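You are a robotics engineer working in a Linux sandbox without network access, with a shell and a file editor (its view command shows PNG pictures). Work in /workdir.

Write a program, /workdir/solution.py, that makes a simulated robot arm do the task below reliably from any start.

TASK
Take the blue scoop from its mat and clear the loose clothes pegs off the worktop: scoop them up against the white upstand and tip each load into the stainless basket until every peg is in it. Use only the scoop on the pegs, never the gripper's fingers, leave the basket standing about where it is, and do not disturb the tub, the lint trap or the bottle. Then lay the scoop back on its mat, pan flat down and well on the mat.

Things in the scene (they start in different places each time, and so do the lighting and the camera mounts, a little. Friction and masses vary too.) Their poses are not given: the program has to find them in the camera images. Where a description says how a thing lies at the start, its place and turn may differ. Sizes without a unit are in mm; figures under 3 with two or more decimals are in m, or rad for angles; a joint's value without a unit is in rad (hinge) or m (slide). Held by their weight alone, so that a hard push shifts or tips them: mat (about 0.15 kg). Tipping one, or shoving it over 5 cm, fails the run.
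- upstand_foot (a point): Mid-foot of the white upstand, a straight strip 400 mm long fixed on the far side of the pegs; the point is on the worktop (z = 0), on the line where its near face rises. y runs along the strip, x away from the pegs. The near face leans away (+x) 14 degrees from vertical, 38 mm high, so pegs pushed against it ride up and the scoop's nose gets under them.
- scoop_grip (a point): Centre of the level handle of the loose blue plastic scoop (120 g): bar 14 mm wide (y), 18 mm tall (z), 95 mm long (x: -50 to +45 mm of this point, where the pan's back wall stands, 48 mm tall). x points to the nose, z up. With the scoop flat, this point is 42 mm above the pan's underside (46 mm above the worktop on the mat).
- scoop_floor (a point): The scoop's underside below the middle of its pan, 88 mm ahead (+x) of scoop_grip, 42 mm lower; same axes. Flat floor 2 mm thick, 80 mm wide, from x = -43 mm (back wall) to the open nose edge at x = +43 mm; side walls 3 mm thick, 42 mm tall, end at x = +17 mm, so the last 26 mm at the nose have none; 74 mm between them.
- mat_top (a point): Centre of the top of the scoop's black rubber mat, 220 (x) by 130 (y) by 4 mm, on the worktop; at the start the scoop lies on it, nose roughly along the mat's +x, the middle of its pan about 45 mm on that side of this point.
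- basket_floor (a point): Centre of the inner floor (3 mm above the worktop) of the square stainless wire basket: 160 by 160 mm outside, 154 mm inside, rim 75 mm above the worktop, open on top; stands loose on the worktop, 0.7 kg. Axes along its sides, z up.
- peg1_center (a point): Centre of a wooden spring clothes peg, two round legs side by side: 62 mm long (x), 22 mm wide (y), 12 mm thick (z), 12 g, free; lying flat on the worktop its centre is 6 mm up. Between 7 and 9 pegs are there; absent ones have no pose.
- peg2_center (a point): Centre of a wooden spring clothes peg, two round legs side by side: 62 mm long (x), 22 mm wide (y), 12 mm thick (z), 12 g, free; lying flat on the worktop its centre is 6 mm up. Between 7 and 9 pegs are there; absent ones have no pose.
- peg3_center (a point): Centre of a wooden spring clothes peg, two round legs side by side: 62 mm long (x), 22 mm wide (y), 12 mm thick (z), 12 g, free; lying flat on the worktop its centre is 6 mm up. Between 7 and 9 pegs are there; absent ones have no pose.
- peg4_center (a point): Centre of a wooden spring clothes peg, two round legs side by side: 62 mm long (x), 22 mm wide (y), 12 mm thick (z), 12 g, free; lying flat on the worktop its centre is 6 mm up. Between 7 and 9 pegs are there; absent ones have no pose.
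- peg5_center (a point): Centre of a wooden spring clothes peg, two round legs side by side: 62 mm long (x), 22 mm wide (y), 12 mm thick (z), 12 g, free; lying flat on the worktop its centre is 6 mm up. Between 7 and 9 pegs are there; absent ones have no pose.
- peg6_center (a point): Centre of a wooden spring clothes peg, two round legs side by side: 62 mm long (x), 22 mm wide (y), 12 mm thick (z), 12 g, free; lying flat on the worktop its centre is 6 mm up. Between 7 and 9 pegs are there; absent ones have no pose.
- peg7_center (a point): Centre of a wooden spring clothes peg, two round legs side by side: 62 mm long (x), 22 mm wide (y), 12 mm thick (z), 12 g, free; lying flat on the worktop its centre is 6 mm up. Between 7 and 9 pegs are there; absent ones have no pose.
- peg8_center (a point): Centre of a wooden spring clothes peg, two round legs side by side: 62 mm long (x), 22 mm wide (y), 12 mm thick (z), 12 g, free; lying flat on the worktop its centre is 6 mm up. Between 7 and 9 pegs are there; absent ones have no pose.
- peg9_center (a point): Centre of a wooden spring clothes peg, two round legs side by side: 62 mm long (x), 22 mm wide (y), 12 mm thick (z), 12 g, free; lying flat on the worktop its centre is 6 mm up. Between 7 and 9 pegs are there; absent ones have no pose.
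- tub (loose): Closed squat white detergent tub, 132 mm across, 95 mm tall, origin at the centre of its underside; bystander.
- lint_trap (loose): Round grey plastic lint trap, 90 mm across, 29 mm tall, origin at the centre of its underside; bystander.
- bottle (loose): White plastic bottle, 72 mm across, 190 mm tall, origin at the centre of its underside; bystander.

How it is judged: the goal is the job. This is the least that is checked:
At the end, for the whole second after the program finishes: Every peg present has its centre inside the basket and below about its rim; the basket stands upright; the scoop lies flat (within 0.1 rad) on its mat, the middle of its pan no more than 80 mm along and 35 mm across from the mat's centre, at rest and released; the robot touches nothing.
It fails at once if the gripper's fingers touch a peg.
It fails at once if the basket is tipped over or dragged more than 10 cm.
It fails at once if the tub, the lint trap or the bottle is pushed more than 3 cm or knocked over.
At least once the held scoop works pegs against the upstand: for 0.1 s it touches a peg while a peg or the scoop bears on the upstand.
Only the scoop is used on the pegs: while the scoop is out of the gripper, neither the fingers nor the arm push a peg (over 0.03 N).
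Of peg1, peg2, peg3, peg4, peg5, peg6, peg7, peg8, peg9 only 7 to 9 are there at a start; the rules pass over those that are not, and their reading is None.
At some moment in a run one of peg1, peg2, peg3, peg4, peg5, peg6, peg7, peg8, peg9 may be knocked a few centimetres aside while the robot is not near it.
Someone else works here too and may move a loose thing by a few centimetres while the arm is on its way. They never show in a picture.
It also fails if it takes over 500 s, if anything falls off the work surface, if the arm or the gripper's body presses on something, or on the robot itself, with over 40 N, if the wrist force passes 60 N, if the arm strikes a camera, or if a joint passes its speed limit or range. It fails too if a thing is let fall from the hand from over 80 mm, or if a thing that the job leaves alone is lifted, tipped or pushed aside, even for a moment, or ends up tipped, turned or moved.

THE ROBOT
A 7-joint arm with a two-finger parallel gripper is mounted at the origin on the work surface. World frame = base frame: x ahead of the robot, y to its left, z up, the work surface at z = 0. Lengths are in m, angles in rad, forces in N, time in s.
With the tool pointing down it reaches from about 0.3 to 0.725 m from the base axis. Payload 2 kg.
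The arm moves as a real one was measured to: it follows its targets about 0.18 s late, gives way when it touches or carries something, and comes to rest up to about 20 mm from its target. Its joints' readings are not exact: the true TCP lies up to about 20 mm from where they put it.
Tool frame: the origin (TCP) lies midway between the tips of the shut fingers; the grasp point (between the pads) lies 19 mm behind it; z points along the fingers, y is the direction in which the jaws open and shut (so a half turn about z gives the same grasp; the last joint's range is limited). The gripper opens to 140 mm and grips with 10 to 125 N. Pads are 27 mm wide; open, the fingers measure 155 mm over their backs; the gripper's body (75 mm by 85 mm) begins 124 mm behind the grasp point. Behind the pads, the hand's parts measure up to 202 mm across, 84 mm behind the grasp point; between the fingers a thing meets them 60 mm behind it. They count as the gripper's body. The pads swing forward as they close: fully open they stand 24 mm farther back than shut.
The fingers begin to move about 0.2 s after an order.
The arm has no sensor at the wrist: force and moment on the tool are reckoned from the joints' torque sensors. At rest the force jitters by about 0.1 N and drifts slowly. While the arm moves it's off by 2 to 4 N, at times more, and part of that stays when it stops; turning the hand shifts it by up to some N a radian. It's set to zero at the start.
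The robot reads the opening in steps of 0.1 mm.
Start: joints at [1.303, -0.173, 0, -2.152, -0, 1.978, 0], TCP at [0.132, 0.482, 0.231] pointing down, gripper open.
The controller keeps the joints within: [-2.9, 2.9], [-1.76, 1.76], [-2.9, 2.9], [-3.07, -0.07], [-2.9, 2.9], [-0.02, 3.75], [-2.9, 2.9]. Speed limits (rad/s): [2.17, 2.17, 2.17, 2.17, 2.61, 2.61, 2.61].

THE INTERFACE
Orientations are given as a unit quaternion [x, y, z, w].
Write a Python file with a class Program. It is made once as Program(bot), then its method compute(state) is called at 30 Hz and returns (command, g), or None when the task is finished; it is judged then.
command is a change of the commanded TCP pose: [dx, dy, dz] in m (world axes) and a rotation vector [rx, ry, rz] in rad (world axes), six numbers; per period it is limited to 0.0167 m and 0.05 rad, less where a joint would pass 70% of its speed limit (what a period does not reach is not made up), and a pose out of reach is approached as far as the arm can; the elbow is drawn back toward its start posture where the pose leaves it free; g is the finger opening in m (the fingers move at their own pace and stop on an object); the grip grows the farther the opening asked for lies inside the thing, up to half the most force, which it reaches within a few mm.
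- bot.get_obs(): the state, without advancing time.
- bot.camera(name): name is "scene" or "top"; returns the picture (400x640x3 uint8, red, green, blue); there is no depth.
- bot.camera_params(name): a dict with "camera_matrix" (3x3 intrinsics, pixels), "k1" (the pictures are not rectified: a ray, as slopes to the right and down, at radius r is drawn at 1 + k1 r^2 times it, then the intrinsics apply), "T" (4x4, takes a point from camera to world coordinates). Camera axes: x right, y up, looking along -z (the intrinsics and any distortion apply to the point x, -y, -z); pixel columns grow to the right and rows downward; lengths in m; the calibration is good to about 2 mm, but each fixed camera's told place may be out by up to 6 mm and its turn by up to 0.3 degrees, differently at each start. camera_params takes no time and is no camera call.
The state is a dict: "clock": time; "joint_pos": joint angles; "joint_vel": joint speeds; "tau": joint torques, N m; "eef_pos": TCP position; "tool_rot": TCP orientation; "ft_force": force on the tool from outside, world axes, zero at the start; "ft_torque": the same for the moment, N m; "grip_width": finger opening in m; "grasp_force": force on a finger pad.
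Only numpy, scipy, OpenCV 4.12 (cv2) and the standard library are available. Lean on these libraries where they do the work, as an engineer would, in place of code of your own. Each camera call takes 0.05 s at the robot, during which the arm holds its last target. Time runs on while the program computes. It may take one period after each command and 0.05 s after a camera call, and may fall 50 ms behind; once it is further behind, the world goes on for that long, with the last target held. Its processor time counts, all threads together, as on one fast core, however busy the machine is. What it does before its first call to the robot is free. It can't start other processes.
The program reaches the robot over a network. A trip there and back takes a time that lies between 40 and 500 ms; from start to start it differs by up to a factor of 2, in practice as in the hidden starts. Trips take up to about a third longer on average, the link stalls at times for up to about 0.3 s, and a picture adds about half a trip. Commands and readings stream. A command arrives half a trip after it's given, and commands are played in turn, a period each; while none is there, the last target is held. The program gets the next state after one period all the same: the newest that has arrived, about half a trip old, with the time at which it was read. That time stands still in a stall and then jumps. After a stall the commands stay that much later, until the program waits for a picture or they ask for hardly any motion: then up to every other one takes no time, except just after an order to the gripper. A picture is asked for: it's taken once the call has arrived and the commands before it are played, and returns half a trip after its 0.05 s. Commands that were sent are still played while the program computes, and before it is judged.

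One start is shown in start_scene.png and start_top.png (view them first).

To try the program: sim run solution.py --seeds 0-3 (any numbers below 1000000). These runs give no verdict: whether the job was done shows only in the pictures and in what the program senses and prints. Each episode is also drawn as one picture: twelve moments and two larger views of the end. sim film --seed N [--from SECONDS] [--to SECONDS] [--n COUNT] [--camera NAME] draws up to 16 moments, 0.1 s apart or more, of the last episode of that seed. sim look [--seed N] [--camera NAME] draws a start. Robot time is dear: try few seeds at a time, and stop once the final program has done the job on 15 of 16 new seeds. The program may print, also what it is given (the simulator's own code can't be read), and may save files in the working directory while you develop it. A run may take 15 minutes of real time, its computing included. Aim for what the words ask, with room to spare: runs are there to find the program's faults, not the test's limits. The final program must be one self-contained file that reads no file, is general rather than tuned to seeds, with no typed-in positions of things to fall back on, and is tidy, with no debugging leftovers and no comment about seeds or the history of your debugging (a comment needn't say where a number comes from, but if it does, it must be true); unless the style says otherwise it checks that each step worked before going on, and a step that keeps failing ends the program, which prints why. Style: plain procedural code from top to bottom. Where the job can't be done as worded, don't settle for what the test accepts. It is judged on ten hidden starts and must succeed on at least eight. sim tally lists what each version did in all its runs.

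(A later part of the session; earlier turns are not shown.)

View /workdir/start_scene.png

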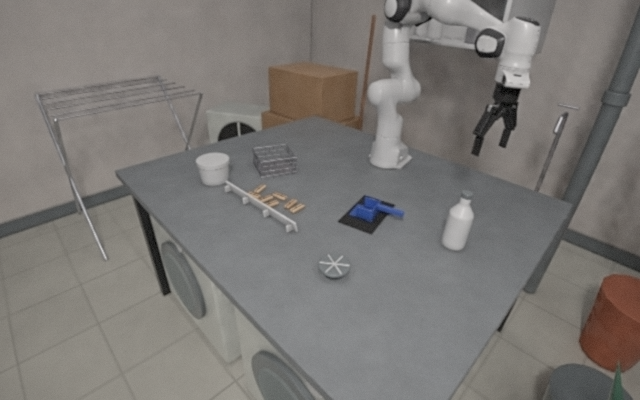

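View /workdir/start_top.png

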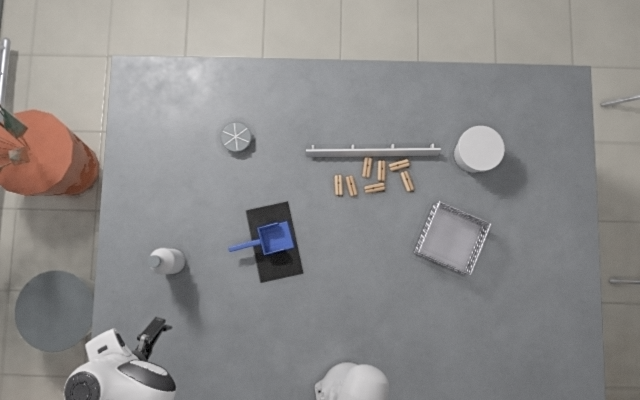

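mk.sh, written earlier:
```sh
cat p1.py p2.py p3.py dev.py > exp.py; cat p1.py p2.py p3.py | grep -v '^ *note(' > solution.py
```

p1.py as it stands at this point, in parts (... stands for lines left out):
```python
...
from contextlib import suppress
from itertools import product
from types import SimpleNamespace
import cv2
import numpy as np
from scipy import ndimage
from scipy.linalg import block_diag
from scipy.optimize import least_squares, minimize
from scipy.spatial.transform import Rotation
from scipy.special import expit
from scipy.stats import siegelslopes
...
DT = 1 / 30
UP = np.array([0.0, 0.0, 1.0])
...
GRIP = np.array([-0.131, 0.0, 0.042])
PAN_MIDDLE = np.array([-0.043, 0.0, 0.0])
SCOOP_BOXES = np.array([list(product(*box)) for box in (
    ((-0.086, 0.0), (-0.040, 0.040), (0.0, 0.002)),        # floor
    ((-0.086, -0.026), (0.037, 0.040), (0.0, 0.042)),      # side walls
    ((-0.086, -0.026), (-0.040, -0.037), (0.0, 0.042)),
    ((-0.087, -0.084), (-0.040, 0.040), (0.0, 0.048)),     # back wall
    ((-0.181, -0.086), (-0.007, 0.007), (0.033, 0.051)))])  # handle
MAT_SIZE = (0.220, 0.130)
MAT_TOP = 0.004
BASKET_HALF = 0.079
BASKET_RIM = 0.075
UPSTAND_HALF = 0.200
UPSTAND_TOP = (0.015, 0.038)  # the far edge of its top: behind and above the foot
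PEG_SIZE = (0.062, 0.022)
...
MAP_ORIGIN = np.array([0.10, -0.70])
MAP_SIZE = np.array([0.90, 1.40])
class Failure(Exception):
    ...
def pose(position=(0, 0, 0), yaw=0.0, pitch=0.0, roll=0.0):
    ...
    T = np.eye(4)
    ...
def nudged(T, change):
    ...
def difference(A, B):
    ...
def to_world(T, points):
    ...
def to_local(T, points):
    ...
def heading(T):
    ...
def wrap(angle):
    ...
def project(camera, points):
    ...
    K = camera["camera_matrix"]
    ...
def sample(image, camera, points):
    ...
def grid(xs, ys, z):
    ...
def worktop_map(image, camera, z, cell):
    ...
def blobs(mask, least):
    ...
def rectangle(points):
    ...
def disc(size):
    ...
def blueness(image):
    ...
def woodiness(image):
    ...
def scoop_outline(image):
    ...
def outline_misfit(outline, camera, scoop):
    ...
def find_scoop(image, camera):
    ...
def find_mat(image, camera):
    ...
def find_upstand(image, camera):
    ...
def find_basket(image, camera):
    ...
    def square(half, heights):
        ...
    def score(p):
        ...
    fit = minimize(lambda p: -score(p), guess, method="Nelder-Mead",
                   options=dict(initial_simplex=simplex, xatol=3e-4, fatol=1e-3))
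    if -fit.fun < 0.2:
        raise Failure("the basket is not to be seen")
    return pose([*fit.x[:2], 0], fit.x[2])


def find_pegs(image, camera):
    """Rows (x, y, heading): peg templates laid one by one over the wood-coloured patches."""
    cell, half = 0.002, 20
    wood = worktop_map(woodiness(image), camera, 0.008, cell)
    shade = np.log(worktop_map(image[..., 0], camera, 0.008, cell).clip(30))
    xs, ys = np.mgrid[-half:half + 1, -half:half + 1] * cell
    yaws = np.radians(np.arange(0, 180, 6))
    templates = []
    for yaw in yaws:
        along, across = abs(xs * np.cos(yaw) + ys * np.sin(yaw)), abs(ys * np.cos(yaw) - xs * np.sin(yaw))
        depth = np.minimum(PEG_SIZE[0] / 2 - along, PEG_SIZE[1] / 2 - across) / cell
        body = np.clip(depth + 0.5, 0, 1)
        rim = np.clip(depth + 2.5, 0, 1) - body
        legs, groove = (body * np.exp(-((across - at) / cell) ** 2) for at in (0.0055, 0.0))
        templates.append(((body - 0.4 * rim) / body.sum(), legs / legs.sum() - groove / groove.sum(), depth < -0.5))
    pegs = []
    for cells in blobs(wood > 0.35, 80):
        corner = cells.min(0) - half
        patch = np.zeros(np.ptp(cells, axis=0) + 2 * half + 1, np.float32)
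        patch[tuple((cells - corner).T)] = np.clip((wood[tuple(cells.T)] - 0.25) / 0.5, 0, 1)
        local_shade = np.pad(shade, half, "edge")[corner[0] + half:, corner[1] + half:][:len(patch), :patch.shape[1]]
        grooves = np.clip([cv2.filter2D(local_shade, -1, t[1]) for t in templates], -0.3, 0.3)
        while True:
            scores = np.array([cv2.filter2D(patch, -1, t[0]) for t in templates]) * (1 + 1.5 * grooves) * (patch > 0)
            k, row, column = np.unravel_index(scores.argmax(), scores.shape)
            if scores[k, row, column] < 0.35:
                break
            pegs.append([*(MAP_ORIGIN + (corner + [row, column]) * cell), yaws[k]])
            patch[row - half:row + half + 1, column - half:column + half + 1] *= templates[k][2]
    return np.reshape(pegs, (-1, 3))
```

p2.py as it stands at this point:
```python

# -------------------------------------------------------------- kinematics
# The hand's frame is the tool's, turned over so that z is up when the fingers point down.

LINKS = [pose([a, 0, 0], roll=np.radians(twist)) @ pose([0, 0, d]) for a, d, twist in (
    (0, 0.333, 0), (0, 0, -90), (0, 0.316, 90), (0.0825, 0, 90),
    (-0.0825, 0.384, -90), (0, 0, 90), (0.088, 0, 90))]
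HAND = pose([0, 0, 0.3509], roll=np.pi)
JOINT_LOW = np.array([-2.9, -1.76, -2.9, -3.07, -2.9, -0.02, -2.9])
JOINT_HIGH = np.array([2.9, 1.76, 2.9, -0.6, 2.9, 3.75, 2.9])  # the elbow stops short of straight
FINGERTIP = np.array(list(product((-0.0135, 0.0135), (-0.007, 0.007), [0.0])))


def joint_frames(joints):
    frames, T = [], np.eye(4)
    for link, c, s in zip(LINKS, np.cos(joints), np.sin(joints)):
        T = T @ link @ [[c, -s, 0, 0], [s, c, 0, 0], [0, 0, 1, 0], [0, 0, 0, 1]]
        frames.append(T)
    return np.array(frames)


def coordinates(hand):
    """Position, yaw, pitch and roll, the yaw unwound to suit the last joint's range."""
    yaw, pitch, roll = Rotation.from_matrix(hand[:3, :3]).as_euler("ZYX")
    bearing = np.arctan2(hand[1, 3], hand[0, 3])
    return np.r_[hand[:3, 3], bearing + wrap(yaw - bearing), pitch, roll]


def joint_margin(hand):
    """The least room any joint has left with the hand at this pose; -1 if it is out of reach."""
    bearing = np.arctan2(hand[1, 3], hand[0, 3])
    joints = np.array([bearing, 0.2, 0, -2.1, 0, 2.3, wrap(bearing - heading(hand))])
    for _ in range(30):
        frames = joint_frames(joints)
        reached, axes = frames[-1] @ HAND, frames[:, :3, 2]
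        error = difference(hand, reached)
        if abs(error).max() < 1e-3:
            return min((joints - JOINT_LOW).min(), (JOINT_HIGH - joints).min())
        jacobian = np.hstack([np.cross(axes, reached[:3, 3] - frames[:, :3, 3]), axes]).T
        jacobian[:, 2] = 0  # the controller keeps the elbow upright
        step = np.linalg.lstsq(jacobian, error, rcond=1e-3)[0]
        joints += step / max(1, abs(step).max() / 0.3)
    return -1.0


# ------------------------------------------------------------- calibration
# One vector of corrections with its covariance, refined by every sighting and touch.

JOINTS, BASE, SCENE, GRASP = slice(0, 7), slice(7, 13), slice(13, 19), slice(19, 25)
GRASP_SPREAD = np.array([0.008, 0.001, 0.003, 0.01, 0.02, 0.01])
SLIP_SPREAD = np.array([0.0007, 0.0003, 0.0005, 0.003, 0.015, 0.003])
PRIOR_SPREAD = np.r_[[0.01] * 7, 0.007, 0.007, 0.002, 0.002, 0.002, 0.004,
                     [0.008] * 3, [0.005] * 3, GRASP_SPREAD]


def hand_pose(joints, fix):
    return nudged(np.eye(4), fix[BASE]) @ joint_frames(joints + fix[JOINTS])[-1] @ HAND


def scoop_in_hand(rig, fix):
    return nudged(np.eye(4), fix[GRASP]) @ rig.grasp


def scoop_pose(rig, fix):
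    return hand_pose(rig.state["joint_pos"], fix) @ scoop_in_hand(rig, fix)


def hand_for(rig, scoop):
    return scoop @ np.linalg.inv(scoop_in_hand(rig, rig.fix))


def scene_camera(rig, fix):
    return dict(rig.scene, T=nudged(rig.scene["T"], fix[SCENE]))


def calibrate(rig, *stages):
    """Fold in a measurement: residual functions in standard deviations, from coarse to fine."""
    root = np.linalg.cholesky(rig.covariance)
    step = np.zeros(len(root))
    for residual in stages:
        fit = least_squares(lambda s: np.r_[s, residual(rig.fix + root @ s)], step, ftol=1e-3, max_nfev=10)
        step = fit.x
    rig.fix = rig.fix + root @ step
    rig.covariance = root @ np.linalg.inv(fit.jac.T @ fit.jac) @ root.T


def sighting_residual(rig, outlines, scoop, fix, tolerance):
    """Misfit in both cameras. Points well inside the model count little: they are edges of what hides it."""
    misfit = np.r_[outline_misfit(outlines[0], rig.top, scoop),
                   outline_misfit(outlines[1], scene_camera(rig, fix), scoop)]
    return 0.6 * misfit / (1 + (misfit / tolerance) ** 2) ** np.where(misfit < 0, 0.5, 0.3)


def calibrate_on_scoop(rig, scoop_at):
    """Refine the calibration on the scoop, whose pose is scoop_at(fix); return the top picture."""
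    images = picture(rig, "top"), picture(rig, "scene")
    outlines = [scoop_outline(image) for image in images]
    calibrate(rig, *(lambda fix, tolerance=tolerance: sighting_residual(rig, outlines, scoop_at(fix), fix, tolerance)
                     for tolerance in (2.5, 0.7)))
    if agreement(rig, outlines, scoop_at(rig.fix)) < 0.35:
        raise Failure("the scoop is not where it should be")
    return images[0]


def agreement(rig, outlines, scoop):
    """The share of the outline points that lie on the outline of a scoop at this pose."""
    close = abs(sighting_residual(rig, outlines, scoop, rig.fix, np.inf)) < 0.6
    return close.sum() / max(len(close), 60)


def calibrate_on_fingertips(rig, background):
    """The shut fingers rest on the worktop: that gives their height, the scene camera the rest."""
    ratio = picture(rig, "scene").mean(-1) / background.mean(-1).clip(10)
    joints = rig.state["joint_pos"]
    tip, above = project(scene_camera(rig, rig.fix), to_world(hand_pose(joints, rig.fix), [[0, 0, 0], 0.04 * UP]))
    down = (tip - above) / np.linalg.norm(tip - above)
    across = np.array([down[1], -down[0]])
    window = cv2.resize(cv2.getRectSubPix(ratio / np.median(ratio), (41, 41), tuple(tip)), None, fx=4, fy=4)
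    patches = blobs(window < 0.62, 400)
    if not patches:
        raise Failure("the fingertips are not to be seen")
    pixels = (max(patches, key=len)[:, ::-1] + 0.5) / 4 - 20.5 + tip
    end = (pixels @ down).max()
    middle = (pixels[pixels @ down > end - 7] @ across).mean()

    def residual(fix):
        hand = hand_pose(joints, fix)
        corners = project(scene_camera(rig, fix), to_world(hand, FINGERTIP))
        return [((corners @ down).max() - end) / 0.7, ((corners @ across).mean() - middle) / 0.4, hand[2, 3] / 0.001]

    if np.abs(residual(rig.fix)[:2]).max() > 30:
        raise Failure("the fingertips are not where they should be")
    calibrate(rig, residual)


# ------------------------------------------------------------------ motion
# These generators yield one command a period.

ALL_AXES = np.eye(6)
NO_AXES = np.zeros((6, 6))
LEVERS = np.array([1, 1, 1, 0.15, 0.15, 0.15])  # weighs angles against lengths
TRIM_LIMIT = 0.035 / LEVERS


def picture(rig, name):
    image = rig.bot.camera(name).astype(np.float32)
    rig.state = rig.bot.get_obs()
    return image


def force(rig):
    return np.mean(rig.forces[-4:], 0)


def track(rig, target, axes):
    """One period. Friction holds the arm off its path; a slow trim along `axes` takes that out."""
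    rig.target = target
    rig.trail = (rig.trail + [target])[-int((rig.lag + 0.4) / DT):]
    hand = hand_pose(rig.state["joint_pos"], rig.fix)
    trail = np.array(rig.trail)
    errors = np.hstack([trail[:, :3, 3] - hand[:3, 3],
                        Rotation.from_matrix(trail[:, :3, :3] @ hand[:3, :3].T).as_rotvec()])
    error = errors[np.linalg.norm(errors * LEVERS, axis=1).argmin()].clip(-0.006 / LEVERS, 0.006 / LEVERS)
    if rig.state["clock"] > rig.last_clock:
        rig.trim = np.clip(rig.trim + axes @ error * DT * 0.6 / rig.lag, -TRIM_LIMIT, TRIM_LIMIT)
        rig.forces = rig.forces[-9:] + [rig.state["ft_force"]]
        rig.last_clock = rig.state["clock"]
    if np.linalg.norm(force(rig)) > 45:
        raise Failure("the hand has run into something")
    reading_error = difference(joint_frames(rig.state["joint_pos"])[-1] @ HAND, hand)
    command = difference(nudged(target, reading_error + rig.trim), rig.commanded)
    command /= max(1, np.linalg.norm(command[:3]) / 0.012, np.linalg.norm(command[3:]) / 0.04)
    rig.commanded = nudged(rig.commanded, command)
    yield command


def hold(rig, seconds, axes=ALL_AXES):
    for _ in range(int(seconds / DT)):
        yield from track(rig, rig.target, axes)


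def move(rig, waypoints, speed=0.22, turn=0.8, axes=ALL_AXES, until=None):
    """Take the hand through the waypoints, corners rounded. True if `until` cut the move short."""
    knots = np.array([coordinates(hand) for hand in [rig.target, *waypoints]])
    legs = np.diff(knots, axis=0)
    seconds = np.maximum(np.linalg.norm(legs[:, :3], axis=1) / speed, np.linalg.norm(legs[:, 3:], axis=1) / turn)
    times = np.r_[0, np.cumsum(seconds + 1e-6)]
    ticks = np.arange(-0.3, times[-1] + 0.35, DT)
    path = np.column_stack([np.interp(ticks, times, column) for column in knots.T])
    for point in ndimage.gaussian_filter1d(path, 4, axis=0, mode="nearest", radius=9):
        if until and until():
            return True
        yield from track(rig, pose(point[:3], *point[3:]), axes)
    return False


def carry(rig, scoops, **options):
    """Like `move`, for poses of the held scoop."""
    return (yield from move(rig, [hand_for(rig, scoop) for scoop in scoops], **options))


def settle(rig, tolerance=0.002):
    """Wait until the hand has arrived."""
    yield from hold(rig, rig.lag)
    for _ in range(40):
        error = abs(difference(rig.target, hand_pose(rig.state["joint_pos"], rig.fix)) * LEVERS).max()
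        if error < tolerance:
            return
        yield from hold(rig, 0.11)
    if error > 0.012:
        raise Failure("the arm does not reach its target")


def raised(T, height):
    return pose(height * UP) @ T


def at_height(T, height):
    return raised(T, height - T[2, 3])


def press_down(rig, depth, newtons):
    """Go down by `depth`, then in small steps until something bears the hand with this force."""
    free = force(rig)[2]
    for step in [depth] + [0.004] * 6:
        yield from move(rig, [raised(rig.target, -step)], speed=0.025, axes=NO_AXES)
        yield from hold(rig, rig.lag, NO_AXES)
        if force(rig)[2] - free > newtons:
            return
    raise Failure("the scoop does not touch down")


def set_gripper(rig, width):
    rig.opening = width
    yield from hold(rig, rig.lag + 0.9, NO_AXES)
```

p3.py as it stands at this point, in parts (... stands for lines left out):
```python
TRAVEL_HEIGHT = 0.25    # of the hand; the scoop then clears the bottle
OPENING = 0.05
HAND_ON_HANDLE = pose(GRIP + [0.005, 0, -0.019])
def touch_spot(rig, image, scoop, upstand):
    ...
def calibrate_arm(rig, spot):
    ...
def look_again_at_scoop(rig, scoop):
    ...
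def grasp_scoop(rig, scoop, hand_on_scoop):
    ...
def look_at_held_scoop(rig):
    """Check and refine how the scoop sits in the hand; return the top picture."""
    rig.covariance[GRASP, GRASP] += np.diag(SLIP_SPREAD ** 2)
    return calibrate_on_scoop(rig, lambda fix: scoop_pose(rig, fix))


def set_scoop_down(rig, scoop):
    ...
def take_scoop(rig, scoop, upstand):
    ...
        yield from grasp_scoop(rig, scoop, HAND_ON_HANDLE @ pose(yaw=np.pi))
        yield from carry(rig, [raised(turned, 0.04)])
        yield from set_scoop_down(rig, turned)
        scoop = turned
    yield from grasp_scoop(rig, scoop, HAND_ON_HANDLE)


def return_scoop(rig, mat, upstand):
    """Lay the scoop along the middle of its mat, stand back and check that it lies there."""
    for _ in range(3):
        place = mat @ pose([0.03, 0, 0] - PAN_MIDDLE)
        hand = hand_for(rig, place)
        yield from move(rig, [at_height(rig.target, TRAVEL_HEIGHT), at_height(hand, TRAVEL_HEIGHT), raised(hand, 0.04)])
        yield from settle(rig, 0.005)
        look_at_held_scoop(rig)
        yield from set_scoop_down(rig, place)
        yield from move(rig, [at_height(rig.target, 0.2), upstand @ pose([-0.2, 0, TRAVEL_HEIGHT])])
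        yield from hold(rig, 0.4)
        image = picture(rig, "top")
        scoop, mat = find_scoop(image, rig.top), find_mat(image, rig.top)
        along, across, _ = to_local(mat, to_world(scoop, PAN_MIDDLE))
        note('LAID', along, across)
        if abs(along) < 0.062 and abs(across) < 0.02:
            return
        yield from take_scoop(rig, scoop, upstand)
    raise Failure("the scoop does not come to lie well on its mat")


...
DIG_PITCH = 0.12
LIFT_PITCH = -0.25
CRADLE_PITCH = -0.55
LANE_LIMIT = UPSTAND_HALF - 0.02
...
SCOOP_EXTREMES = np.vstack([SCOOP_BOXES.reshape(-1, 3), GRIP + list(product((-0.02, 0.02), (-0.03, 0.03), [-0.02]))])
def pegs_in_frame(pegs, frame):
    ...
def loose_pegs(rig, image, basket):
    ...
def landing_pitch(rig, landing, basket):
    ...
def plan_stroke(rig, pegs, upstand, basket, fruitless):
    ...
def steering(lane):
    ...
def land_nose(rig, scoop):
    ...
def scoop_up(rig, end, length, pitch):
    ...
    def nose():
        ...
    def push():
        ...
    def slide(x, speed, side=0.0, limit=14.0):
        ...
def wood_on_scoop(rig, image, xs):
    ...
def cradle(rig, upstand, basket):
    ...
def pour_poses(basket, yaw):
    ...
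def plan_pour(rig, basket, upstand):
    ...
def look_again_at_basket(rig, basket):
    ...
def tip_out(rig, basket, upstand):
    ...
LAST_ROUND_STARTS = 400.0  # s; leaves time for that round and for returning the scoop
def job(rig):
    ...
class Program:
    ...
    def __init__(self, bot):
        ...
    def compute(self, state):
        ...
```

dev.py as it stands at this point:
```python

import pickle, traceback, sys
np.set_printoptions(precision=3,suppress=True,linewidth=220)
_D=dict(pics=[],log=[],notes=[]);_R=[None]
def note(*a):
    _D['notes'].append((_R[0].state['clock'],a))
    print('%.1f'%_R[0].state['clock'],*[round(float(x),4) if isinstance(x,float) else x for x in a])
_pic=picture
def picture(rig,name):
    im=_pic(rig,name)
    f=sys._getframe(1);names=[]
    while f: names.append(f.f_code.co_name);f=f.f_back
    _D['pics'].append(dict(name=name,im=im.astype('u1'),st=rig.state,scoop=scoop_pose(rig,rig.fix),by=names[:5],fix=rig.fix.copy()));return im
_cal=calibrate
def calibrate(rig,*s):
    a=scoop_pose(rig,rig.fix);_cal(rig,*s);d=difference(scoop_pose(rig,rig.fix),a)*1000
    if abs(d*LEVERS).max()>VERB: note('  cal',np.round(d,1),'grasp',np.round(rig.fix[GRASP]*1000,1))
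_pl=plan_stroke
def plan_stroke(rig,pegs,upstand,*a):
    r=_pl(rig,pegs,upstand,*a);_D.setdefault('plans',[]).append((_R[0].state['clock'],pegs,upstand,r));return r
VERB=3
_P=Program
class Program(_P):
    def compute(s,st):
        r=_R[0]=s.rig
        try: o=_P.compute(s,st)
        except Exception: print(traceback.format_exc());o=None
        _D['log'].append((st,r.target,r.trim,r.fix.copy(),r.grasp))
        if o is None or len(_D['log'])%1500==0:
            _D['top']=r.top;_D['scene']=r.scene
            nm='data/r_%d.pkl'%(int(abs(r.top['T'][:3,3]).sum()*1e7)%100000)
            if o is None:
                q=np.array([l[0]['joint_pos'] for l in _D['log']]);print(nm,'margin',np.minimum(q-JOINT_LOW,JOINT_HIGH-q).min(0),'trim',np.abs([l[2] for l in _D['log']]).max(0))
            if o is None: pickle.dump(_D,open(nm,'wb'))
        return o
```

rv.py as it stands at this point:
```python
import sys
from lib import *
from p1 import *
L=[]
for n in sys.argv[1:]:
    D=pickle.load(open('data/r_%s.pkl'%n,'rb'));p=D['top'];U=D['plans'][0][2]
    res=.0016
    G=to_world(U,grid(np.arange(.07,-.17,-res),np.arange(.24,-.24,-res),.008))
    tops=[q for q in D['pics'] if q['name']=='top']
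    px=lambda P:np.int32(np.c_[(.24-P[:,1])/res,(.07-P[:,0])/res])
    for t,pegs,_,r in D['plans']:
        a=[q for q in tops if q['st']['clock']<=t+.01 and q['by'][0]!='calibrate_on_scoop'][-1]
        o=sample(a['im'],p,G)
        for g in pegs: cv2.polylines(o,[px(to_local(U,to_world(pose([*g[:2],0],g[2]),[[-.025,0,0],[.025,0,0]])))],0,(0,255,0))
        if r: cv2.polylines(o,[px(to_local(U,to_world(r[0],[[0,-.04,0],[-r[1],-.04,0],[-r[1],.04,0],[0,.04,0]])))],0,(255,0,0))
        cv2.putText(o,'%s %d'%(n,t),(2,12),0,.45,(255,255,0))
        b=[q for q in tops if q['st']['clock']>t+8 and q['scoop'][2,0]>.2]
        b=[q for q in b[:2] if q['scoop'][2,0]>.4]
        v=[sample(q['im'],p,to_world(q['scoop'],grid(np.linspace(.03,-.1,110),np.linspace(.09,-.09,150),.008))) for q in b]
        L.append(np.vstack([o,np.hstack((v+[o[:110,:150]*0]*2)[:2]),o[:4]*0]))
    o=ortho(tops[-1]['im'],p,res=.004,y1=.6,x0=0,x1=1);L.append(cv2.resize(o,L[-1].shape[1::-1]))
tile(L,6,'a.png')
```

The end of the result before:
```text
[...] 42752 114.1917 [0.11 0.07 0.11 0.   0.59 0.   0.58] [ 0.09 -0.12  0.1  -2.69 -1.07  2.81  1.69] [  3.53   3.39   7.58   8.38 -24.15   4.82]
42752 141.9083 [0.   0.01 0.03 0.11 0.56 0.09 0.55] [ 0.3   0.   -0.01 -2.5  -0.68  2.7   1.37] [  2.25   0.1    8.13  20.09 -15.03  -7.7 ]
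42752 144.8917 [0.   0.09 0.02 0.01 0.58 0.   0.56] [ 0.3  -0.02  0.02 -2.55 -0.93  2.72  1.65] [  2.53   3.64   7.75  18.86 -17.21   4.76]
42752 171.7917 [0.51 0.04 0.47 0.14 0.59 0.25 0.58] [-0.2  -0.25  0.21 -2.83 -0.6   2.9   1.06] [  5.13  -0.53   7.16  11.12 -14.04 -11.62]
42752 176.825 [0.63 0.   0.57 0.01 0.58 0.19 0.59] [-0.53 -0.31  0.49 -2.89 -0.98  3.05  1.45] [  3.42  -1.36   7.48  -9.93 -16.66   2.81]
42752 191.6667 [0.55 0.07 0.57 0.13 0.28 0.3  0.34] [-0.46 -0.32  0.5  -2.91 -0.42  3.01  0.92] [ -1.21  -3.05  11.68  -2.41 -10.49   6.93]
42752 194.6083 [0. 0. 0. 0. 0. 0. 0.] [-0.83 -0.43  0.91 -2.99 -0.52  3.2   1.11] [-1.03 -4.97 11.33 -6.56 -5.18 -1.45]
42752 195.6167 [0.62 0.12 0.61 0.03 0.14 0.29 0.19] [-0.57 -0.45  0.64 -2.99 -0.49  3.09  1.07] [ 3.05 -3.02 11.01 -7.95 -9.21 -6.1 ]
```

```bash
cd /workdir; python3 - <<'E'
s=open('p1.py').read()
s=s.replace('''def find_pegs(''','''def bystander_room(image, camera, upstand):
    """Map, in 4 mm cells, of the distance to the white of the tub, the bottle and the lint trap."""
    view = worktop_map(image.min(-1), camera, 0.03, 0.004).clip(0, 255)
    bright = view > 1.22 * cv2.medianBlur(view.astype(np.uint8), 71)
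    local = to_local(upstand, np.insert(MAP_ORIGIN + np.argwhere(bright) * 0.004, 2, 0, axis=1))
    bright[bright.nonzero()] = (abs(local[:, 1]) > UPSTAND_HALF + 0.01) | (local[:, 0] > 0.05)
    return ndimage.distance_transform_edt(~bright) * 0.004


def find_pegs(''')
open('p1.py','w').write(s)
s=open('p2.py').read()
s=s.replace('''def coordinates(''','''def jacobian(frames):
    axes = frames[:, :3, 2]
    return np.hstack([np.cross(axes, (frames[-1] @ HAND)[:3, 3] - frames[:, :3, 3]), axes]).T


def coordinates(''')
s=s.replace('''        reached, axes = frames[-1] @ HAND, frames[:, :3, 2]
        error = difference(hand, reached)
''','''        error = difference(hand, frames[-1] @ HAND)
''')
s=s.replace('''        jacobian = np.hstack([np.cross(axes, reached[:3, 3] - frames[:, :3, 3]), axes]).T
        jacobian[:, 2] = 0  # the controller keeps the elbow upright
        step = np.linalg.lstsq(jacobian, error, rcond=1e-3)[0]
''','''        upright_elbow = jacobian(frames) * [1, 1, 0, 1, 1, 1, 1]
        step = np.linalg.lstsq(upright_elbow, error, rcond=1e-3)[0]
''')
s=s.replace('''    reading_error = difference(joint_frames(rig.state["joint_pos"])[-1] @ HAND, hand)
''','''    frames = joint_frames(rig.state["joint_pos"])
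    reading_error = difference(frames[-1] @ HAND, hand)
''')
s=s.replace('''    command /= max(1, np.linalg.norm(command[:3]) / 0.012, np.linalg.norm(command[3:]) / 0.04)
''','''    # Stay inside the controller's limits, which would drop part of the command.
    joint_speed = abs(np.linalg.lstsq(jacobian(frames), command, rcond=1e-3)[0]).max() / DT
    command /= max(1, np.linalg.norm(command[:3]) / 0.012, np.linalg.norm(command[3:]) / 0.04, joint_speed / 1.25)
''')
s=s.replace("TRIM_LIMIT = 0.035","TRIM_LIMIT = 0.05")
s=s.replace("SLIP_SPREAD =","JOINT_PLAY = 0.002\nSLIP_SPREAD =")
open('p2.py','w').write(s)

s=open('p3.py').read()
s=s.replace('''    rig.covariance[GRASP, GRASP] += np.diag(SLIP_SPREAD ** 2)
''','''    rig.covariance[GRASP, GRASP] += np.diag(SLIP_SPREAD ** 2)
    rig.covariance[JOINTS, JOINTS] += np.eye(7) * JOINT_PLAY ** 2
''')
a=s.index('def return_scoop');b=s.index('class Program')
s=s[:a]+'''def stand_aside(rig, side):
    """Go high to the left (side > 0) or right, leaning back, so that the top camera sees worktop and pan."""
    aside = pose(yaw=np.sign(side)) @ pose([0.48, 0, TRAVEL_HEIGHT], pitch=-0.12)
    bearings = np.linspace(np.arctan2(rig.target[1, 3], rig.target[0, 3]), np.sign(side), 4)[1:-1]
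    arc = [pose(yaw=bearing) @ pose([0.48, 0, TRAVEL_HEIGHT]) for bearing in bearings]
    yield from move(rig, [at_height(rig.target, TRAVEL_HEIGHT), *arc, aside], speed=0.28, turn=0.9)
    yield from hold(rig, 0.5)


def return_scoop(rig, site):
    """Lay the scoop along the middle of its mat, stand back and check that it lies there."""
    for _ in range(3):
        place = site.mat @ pose([0.03, 0, 0] - PAN_MIDDLE)
        hand = hand_for(rig, place)
        yield from move(rig, [at_height(rig.target, TRAVEL_HEIGHT), at_height(hand, TRAVEL_HEIGHT), raised(hand, 0.04)])
        yield from settle(rig, 0.005)
        look_at_held_scoop(rig)
        yield from set_scoop_down(rig, place)
        yield from stand_aside(rig, -site.mat[1, 3])
        image = picture(rig, "top")
        scoop, site.mat = find_scoop(image, rig.top), find_mat(image, rig.top)
        along, across, _ = to_local(site.mat, to_world(scoop, PAN_MIDDLE))
        note('LAID', along, across)
        if abs(along) < 0.062 and abs(across) < 0.02:
            return
        yield from move(rig, [pose([0.48, 0, TRAVEL_HEIGHT]), at_height(scoop @ HAND_ON_HANDLE, TRAVEL_HEIGHT)])
        yield from grasp_scoop(rig, scoop, HAND_ON_HANDLE)
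    raise Failure("the scoop does not come to lie well on its mat")


# --------------------------------------------------------- planning strokes
# A stroke is a straight run of the nose: the level pose where it ends, its length and the pitch it lands with.

DIG_PITCH = 0.12
HERD_PITCH = 0.4
CARRY_PITCH = -0.15
BACK_OFF = 0.06  # from the upstand, before a load is raised above it
LANE_LIMIT = UPSTAND_HALF - 0.025
# The outermost points of the scoop and of the fingers on its handle.
SCOOP_EXTREMES = np.vstack([SCOOP_BOXES.reshape(-1, 3), [[0, y, 0] for y in (-0.02, 0, 0.02)],
                            GRIP + list(product((-0.02, 0.02), (-0.03, 0.03), [-0.02]))])


def pegs_in_frame(pegs, frame):
    """Centres and half extents of the pegs along a level frame's x and y."""
    x, y, _ = to_local(frame, np.c_[pegs[:, :2], np.zeros(len(pegs))]).T
    along, across = (abs(f(pegs[:, 2] - heading(frame))) for f in (np.cos, np.sin))
    return x, y, 0.026 * along + 0.005 * across + 0.006, 0.026 * across + 0.005 * along + 0.006


def is_clear(site, scoop):
    """Whether the held scoop at this pose keeps off the basket, the mat and the bystanders."""
    points = to_world(scoop, SCOOP_EXTREMES)
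    at_basket = abs(to_local(site.basket, points)) < np.array([BASKET_HALF, BASKET_HALF, BASKET_RIM]) + 0.008
    at_mat = abs(to_local(site.mat, points)) < np.r_[MAT_SIZE, 0] / 2 + 0.003
    room = ndimage.map_coordinates(site.room, ((points[:, :2] - MAP_ORIGIN) / 0.004).T, order=1)
    at_bystander = (room < 0.02) & (abs(to_local(site.basket, points)[:, :2]).max(1) > BASKET_HALF + 0.04)
    return not (at_basket.all(1) | at_mat.all(1) | at_bystander).any()


def landing_pitch(rig, site, end, length, flattest):
    """The flattest pitch with which a stroke can be made; None if there is none."""
    for pitch in np.arange(flattest, 0.9, 0.1):
        run = [end @ pose([x, 0, 0], pitch=pitch) for x in np.linspace(-length, 0, 6)]
        if all(is_clear(site, scoop) for scoop in run) and joint_margin(hand_for(rig, run[0])) > 0.15:
            return pitch
    return None


def plan_scooping(rig, site, pegs, fruitless):
    """The stroke to the upstand that takes the most pegs whole and clips the fewest; None if there is none."""
    x, y, half_x, half_y = pegs_in_frame(pegs[pegs_in_frame(pegs, site.upstand)[0] < 0.01], site.upstand)
    lanes = np.arange(-LANE_LIMIT, LANE_LIMIT + 0.001, 0.002)
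    offset = abs(y - lanes[:, None])
    caught = expit((0.040 - offset - half_y) / 0.004)
    clipped = 1 - caught - expit((offset - half_y - 0.038) / 0.003)
    outward = (y - lanes[:, None]) * y > 0  # a clipped peg there is shoved toward the upstand's end
    score = (caught * (1 - 4 * offset) - clipped * (0.5 + 25 * half_x + 8 * outward * abs(y))).sum(1)
    score -= 3 * (1 - caught.max(1, initial=0))
    for end in fruitless:
        score -= np.exp(-((lanes - to_local(site.upstand, end[:3, 3])[1]) / 0.006) ** 2)
    for i in np.argsort(-score):
        if caught[i].max(initial=0) > 0.4:
            length = 0.018 - (x - half_x)[offset[i] - half_y < 0.052].min()
            end = site.upstand @ pose([0, lanes[i], 0])
            if is_clear(site, end @ pose([-BACK_OFF, 0, 0.01])):
                pitch = landing_pitch(rig, site, end, length, DIG_PITCH)
                if pitch:
                    return end, length, pitch
    return None


def plan_herding(rig, site, pegs):
    """A stroke that pushes a stray peg toward the middle of the patch; None if there is none."""
    for turn, peg in product(sorted(np.linspace(-1.5, 1.5, 13), key=abs), pegs):
        way = to_world(site.upstand, [-0.09, 0, 0])[:2] - peg[:2]
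        at_peg = pose([*peg[:2], 0], np.arctan2(way[1], way[0]) + turn)
        distance = np.clip(np.linalg.norm(way) * np.cos(turn) - 0.06, 0.06, 0.25)
        length = distance + pegs_in_frame(peg[None], at_peg)[2][0] + 0.01
        end = at_peg @ pose([distance, 0, 0])
        swept = to_local(site.upstand, to_world(end, grid(np.linspace(-length, 0, 12), np.linspace(-0.04, 0.04, 5), 0)))
        if (abs(swept[..., :2] - [0.02, 0]) < [0.024, UPSTAND_HALF + 0.005]).all(-1).any():
            continue
        pitch = landing_pitch(rig, site, end, length, HERD_PITCH)
        if pitch and joint_margin(hand_for(rig, end @ pose(pitch=pitch))) > 0.15:
            return end, length, pitch
    return None


# ----------------------------------------------------------------- scooping

def steering(lane):
    """Trim axes for sliding along a lane: sideways, roll and yaw. The rest stays compliant."""
    sideways = np.outer(lane[:3, 1], lane[:3, 1])
    return block_diag(sideways, np.eye(3) - sideways)


def land_nose(rig, scoop):
    """Press the nose lightly on the worktop. Return the force read before contact, or None if it met a peg."""
    yield from carry(rig, [at_height(scoop, 0.12), at_height(scoop, 0.022)], turn=0.7)
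    yield from hold(rig, 0.6)
    look_at_held_scoop(rig)
    yield from carry(rig, [at_height(scoop, 0.02)])
    yield from settle(rig, 0.0025)
    free = force(rig)
    yield from press_down(rig, 0.027, 2.0)
    height = scoop_pose(rig, rig.fix)[2, 3]
    note('down', force(rig) - free, height)
    if height > 0.007:
        yield from carry(rig, [at_height(scoop, 0.06)])
        return None
    calibrate(rig, lambda fix: [scoop_pose(rig, fix)[2, 3] / 0.0015])
    return free


def herd(rig, end, length, pitch):
    """Push a peg along the worktop with the nose."""
    if (yield from land_nose(rig, end @ pose([-length, 0, 0], pitch=pitch))) is not None:
        yield from move(rig, [pose(length * end[:3, 0]) @ rig.target], speed=0.06, axes=steering(end))
        yield from carry(rig, [end @ pose([-0.01, 0, 0.06], pitch=pitch)], speed=0.1, axes=steering(end))


def scoop_up(rig, end, length, pitch):
    """Slide the nose under the pegs until it bears on the upstand, then lean back and draw away."""
    def nose():
        return to_local(end, scoop_pose(rig, rig.fix)[:3, 3])[0]

    def push():
        return (free - force(rig)) @ end[:3, 0]

    def digging(x, y=0.0):
        return end @ pose([x, y, depth], pitch=DIG_PITCH)

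    free = yield from land_nose(rig, end @ pose([-length, 0, 0], pitch=pitch))
    if free is None:
        return
    depth = (rig.target @ scoop_in_hand(rig, rig.fix))[2, 3]
    axes = steering(end)
    yield from carry(rig, [digging(0.013)], speed=0.04, turn=0.25, axes=axes, until=lambda: push() > 9)
    yield from hold(rig, rig.lag, axes)
    note('pushed', nose(), push())
    for _ in range(4):
        if nose() > -0.003:
            break
        # Friction has locked a peg against the nose: sliding sideways under load frees it.
        x = min(nose() + 0.028, 0.016)
        yield from carry(rig, [digging(x, y) for y in (0.01, -0.01, 0.01, -0.01, 0.002)], speed=0.04, axes=NO_AXES)
        yield from hold(rig, rig.lag, axes)
        note(' wiggled', nose(), push())
    # A peg may lean on the face. Raised there, it would topple over the top, so leave the face while low.
    x = nose()
    yield from carry(rig, [end @ pose([x + 0.004, 0, 0.006], pitch=0.02), end @ pose([x + 0.003, 0, 0.02], pitch=-0.1),
                           end @ pose([min(x - 0.01, -BACK_OFF), 0, 0.024], pitch=-0.1)],
                     speed=0.04, turn=0.2, axes=axes)
    yield from hold(rig, 0.4)
    note('lifted', picture(rig, "top").shape)


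# ------------------------------------------------------------------ tipping

def pour_poses(basket, yaw):
    """Poses of the scoop from arriving over the basket to tipped with its nose below the rim."""
    over = pose(basket[:3, 3], yaw)
    return [over @ pose([x, 0, z], pitch=pitch) for x, z, pitch in (
        (0.0, 0.12, CARRY_PITCH), (-0.01, 0.09, 0.2), (-0.02, 0.074, 0.55), (-0.024, 0.07, 0.95))]


def plan_pour(rig, site):
    """The heading for tipping: the handle trails toward the pegs' side, and the joints have room."""
    away = site.basket[:2, 3] - to_world(site.upstand, [-0.25, 0, 0])[:2]
    options = []
    for turn in np.arange(-1.4, 1.41, 0.2):
        yaw = np.arctan2(away[1], away[0]) + turn
        arriving, tipped = (joint_margin(hand_for(rig, scoop)) for scoop in pour_poses(site.basket, yaw)[::3])
        if min(arriving, tipped) > 0.2:
            options.append((min(tipped, 0.7) - 0.5 * abs(turn), yaw))
    if not options:
        raise Failure("the basket is out of reach")
    return max(options)[1]


def look_again_at_basket(rig, site, image):
    """Someone may have shifted the basket. The arm may hide it, so only a find nearby is believed."""
    with suppress(Failure):
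        found = find_basket(image, rig.top)
        if np.linalg.norm(found[:3, 3] - site.basket[:3, 3]) < 0.08:
            site.basket = found


def tip_out(rig, site):
    """Carry the load over the basket and tip it in. Return a top picture taken meanwhile."""
    yaw = plan_pour(rig, site)
    arrival = pour_poses(site.basket, yaw)[0]
    here = rig.target @ scoop_in_hand(rig, rig.fix)
    yield from carry(rig, [at_height(here, 0.11), arrival], speed=0.14, turn=0.5)
    yield from hold(rig, 0.3)
    look_again_at_basket(rig, site, look_at_held_scoop(rig))
    poses = pour_poses(site.basket, yaw)
    yield from carry(rig, poses, speed=0.1, turn=0.42)
    yield from hold(rig, 0.8)
    image = picture(rig, "top")
    yield from carry(rig, [at_height(poses[2], 0.12), at_height(poses[1], 0.13)], turn=0.5)
    return image


# ------------------------------------------------------------------ the job

LAST_ROUND_STARTS = 410.0  # s; leaves time for that round and for returning the scoop


def survey(rig, site, image):
    """Bring the loose things' places up to date and return the pegs that lie outside the basket."""
    look_again_at_basket(rig, site, image)
    with suppress(Failure):
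        site.mat = find_mat(image, rig.top)
    pegs = find_pegs(image, rig.top)
    x, y, _, _ = pegs_in_frame(pegs, site.basket)
    return pegs[np.maximum(abs(x), abs(y)) > BASKET_HALF + 0.004]


def survey_from_aside(rig, site):
    """Return the pegs on the worktop, seen with the arm out of the way. Any left in the pan are tipped out first."""
    for _ in range(3):
        yield from stand_aside(rig, site.mat[1, 3])
        image = picture(rig, "top")
        pan = to_world(scoop_pose(rig, rig.fix), grid(np.linspace(-0.078, -0.008, 18), np.linspace(-0.03, 0.03, 15), 0))
        loaded = (sample(woodiness(image), rig.top, pan) > 0.3).mean() > 0.04
        pegs = survey(rig, site, image)
        if loaded or len(pegs):
            yield from carry(rig, [site.upstand @ pose([-0.05, 0, 0.22])], speed=0.28)
        if not loaded:
            return pegs
        yield from tip_out(rig, site)
    raise Failure("a peg stays stuck in the scoop")


def clear_pegs(rig, site):
    """Scoop and tip until no peg is left. Return None, or the reason for giving up."""
    pegs, fruitless = [], []
    while True:
        if not len(pegs):
            pegs = yield from survey_from_aside(rig, site)
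            if not len(pegs):
                return None
        if rig.state["clock"] > LAST_ROUND_STARTS:
            return f"time is running out with {len(pegs)} peg(s) left"
        if len(fruitless) > 4:
            return f"{len(pegs)} peg(s) will not go onto the scoop"
        before = len(pegs)
        if stroke := plan_scooping(rig, site, pegs, fruitless):
            note('PEGS', len(pegs), to_local(site.upstand, stroke[0][:3, 3])[1], *stroke[1:])
            yield from scoop_up(rig, *stroke)
            pegs = survey(rig, site, (yield from tip_out(rig, site)))
        elif stroke := plan_herding(rig, site, pegs):
            note('HERD', len(pegs), to_local(site.upstand, stroke[0][:3, 3]), *stroke[1:])
            yield from herd(rig, *stroke)
            pegs = yield from survey_from_aside(rig, site)
        else:
            return f"{len(pegs)} peg(s) lie where the scoop cannot get at them"
        fruitless = [] if len(pegs) < before else fruitless + [stroke[0]]


def job(rig):
    # Find everything. The time the pictures take tells how slow the link is.
    started = rig.state["clock"]
    image = sum(picture(rig, "top") for _ in range(3)) / 3
    rig.lag = np.clip(0.25 + 0.75 * (rig.state["clock"] - started) / 3, 0.35, 1.1)
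    scoop, upstand = find_scoop(image, rig.top), find_upstand(image, rig.top)
    site = SimpleNamespace(upstand=upstand, mat=find_mat(image, rig.top), basket=find_basket(image, rig.top),
                           room=bystander_room(image, rig.top, upstand))
    note('lag', rig.lag, upstand[:2, 3], site.basket[:2, 3])

    calibrate_on_scoop(rig, lambda fix: scoop)
    yield from calibrate_arm(rig, touch_spot(rig, image, scoop, upstand))
    yield from take_scoop(rig, scoop, upstand)
    trouble = yield from clear_pegs(rig, site)
    yield from return_scoop(rig, site)
    if trouble:
        raise Failure(trouble)
    print("Done: no peg is left on the worktop, and the scoop is back on its mat.")


'''+s[b:]
open('p3.py','w').write(s)
s=open('dev.py').read()
a=s.index('_pl=');b=s.index('VERB=3')
s=s[:a]+'''def _wrap(f):
    def g(rig,site,pegs,*a):
        r=f(rig,site,pegs,*a);_D.setdefault('plans',[]).append((_R[0].state['clock'],pegs,site.upstand,r));_D['site']=site;return r
    return g
plan_scooping=_wrap(plan_scooping);plan_herding=_wrap(plan_herding)
'''+s[b:]
s=s.replace("def note(*a):\n","def note(*a):\n    if a[0]=='lifted': return\n")
open('dev.py','w').write(s)
s=open('rv.py').read()
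s=s.replace("b=[q for q in b[:2] if q['scoop'][2,0]>.4]","b=[q for q in tops if q['st']['clock']>t and (q['by'][0]=='scoop_up' or q['by'][2]=='tip_out')][:2]")
open('rv.py','w').write(s)
E
sh mk.sh; time sim run exp.py --seeds 2-5
```

```bash
cd /workdir; python3 rv.py 66272 37690 42752 57912
```

View /workdir/a.png

```text
seed 2: ran (189.97 s, 5.35 s of it while the program computed)
  peaks (forces smoothed over 0.04 s; joint_speed as a share of its limit): {'wrist_N': 13.72, 'joint_speed': 0.37}; upsets: ['peg8 knocked at 58.8 s', 'basket was moved 19 mm at 75.9 s']
  printed:
    1.9 lag 0.725 [0.707 0.022] [ 0.529 -0.437]
    16.8   cal [-1.1  0.5 -5.2 -1.3  9.7  0.7] grasp [0. 0. 0. 0. 0. 0.]
    51.0 PEGS 9 -0.087 0.1348 0.12
    54.8   cal [-4.2  7.1 -2.   5.7 17.2 13.6] grasp [-1.3  0.5 -0.5 -0.1 21.8  4.3]
    60.7 down [-1.061 -0.276  2.266] -0.002
    65.7 pushed 0.0039 7.0269
    85.4 PEGS 6 0.091 0.1672 0.32
    99.3 down [-2.701 -1.813  3.794] -0.0017
    104.9 pushed 0.0044 8.985
    124.3 PEGS 3 -0.003 0.1369 0.12
    135.5 down [ 1.468 -0.912  5.209] 0.0006
    140.6 pushed 0.0049 6.2978
    172.8   cal [-3.1 -2.  -3.5  2.  17.8 -2.2] grasp [-2.2  0.5 -0.5  2.  35.2  2.6]
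    188.0 LAID 0.0307 0.0037
    Done: no peg is left on the worktop, and the scoop is back on its mat.
    data/r_66272.pkl margin [1.597 1.01  2.434 0.519 2.186 1.087 0.464] trim [0.011 0.011 0.012 0.024 0.038 0.025]
seed 3: ran (313.0 s, 8.14 s of it while the program computed)
  peaks (forces smoothed over 0.04 s; joint_speed as a share of its limit): {'wrist_N': 25.97, 'joint_speed': 0.37}; upsets: ['peg9 knocked at 36.9 s', 'basket was moved 25 mm at 71.0 s']
  printed:
    1.8 lag 0.7 [ 0.564 -0.068] [ 0.386 -0.393]
    16.8   cal [-6.6 -7.2 -4.6 -2.4 12.5 -5.6] grasp [0. 0. 0. 0. 0. 0.]
    40.7   cal [ 0.1  3.2 -2.5  1.1 -5.4  3.5] grasp [ 1.2 -0.2 -1.5 -0.   1.7 -0.1]
    49.7 PEGS 9 0.083 0.1319 0.12
    53.5   cal [-6.7  4.   0.9  1.7 -1.   3.8] grasp [-4.   0.  -1.1  0.  -0.6  0.8]
    58.2 down [ 2.039 -0.091  3.894] -0.0002
    63.2 pushed 0.0075 4.5346
    81.0 PEGS 7 0.151 0.1823 0.32
    91.7 down [-1.89  -1.294  5.319] 0.0016
    97.8 pushed 0.0072 8.4551
    115.5 PEGS 6 0.001 0.1312 0.12
    126.2 down [1.127 0.215 3.862] -0.0001
    131.0 pushed -0.027 15.9835
    134.6  wiggled -0.0277 13.4201
    137.9  wiggled -0.0278 12.8142
    141.3  wiggled -0.0277 13.5675
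    144.7  wiggled -0.0275 13.8895
    161.0 PEGS 5 0.011 0.0755 0.12
    170.6 down [0.058 0.165 2.62 ] -0.0003
    174.2 pushed 0.007 5.4473
    191.3 PEGS 4 -0.097 0.1309 0.12
    201.0 down [-2.632 -0.36   2.587] 0.0
    206.0 pushed 0.0004 10.9126
    222.9 PEGS 3 -0.027 0.0598 0.12
    232.3 down [0.504 1.059 2.408] -0.0003
    235.5 pushed 0.0065 7.5272
    252.6 PEGS 2 -0.175 0.1205 0.12
    263.6 down [-3.273  2.14   4.39 ] -0.0009
    268.3 pushed 0.0045 10.0284
    297.1   cal [-4.8  0.5 -4.5  7.3 28.1 -1.3] grasp [-3.7  0.6 -1.3  9.2 25.9 -1.4]
    311.0 LAID 0.0292 0.0025
    Done: no peg is left on the worktop, and the scoop is back on its mat.
    data/r_37690.pkl margin [1.597 1.087 2.438 0.174 2.381 1.059 0.386] trim [0.012 0.016 0.012 0.031 0.037 0.036]
seed 4: ran (67.23 s, 2.1 s of it while the program computed)
  peaks (forces smoothed over 0.04 s; joint_speed as a share of its limit): {'wrist_N': 5.95, 'joint_speed': 0.38}
  printed:
    1.6 lag 0.6396 [ 0.636 -0.014] [ 0.403 -0.307]
    14.9   cal [-9.8 -6.3 -5.8 -5.8 14.  -2. ] grasp [0. 0. 0. 0. 0. 0.]
    35.6   cal [ 1.4  8.6 -2.4  5.2  0.3  8.1] grasp [-3.5  0.5 -2.  -0.4  8.8  1.5]
    42.7 PEGS 7 0.119 0.1404 0.12
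    50.3 down [1.563 0.344 2.26 ] -0.0013
    55.4 pushed 0.0037 4.3161
    Stopped: the scoop is not where it should be.
    data/r_42752.pkl margin [1.597 1.274 2.583 0.519 2.661 1.243 1.486] trim [0.01  0.007 0.011 0.031 0.025 0.021]
seed 5: ran (244.92 s, 6.15 s of it while the program computed)
  peaks (forces smoothed over 0.04 s; joint_speed as a share of its limit): {'wrist_N': 22.17, 'joint_speed': 0.37}; upsets: ['peg8 knocked at 63.8 s']
  printed:
    1.3 lag 0.5854 [0.672 0.07 ] [0.468 0.461]
    15.7   cal [-11.2   2.6  -4.7   5.   13.8  -1.5] grasp [0. 0. 0. 0. 0. 0.]
    34.2   cal [ 2.8 12.3 -1.4  4.9  5.8 16.1] grasp [-3.7  0.2 -0.3 -0.1 10.5  1.6]
    41.2 PEGS 9 -0.077 0.1378 0.12
    49.7 down [-1.492  0.955  2.7  ] -0.0025
    54.7 pushed -0.0014 8.0903
    66.0   cal [-6.1  2.9  1.4  9.2  2.4  3.2] grasp [-1.8 -0.1 -0.3 -2.1 -4.6  1.3]
    73.1 PEGS 6 0.109 0.1268 0.12
    84.3 down [0.683 0.057 2.553] -0.0
    89.0 pushed -0.0016 7.5492
    107.3 PEGS 4 0.039 0.1329 0.12
    117.5 down [0.736 0.504 2.974] -0.0002
    121.3 pushed -0.0561 13.7489
    124.6  wiggled -0.0566 12.1161
    127.9  wiggled -0.0566 10.9398
    131.1  wiggled -0.0566 10.1421
    134.3  wiggled -0.0566 10.0756
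    151.7 PEGS 3 0.049 0.0841 0.12
    162.9 down [-1.396  0.159  3.01 ] -0.0002
    166.5 pushed -0.0015 10.1516
    184.8 PEGS 1 -0.017 0.0805 0.12
    196.0 down [-1.955 -0.203  3.249] -0.0005
    199.6 pushed -0.0007 8.7637
    243.0 LAID 0.0315 0.0007
    Done: no peg is left on the worktop, and the scoop is back on its mat.
    data/r_57912.pkl margin [1.597 0.898 2.461 0.416 2.148 1.091 1.132] trim [0.012 0.01  0.013 0.029 0.032 0.044]
seed 2 drawn, picture: /workdir/pics/film_22_2.png
seed 3 drawn, picture: /workdir/pics/film_22_3.png
seed 4 drawn, picture: /workdir/pics/film_22_4.png
seed 5 drawn, picture: /workdir/pics/film_22_5.png
4 run

real	6m13.663s
user	0m0.040s
sys	0m0.008s
```

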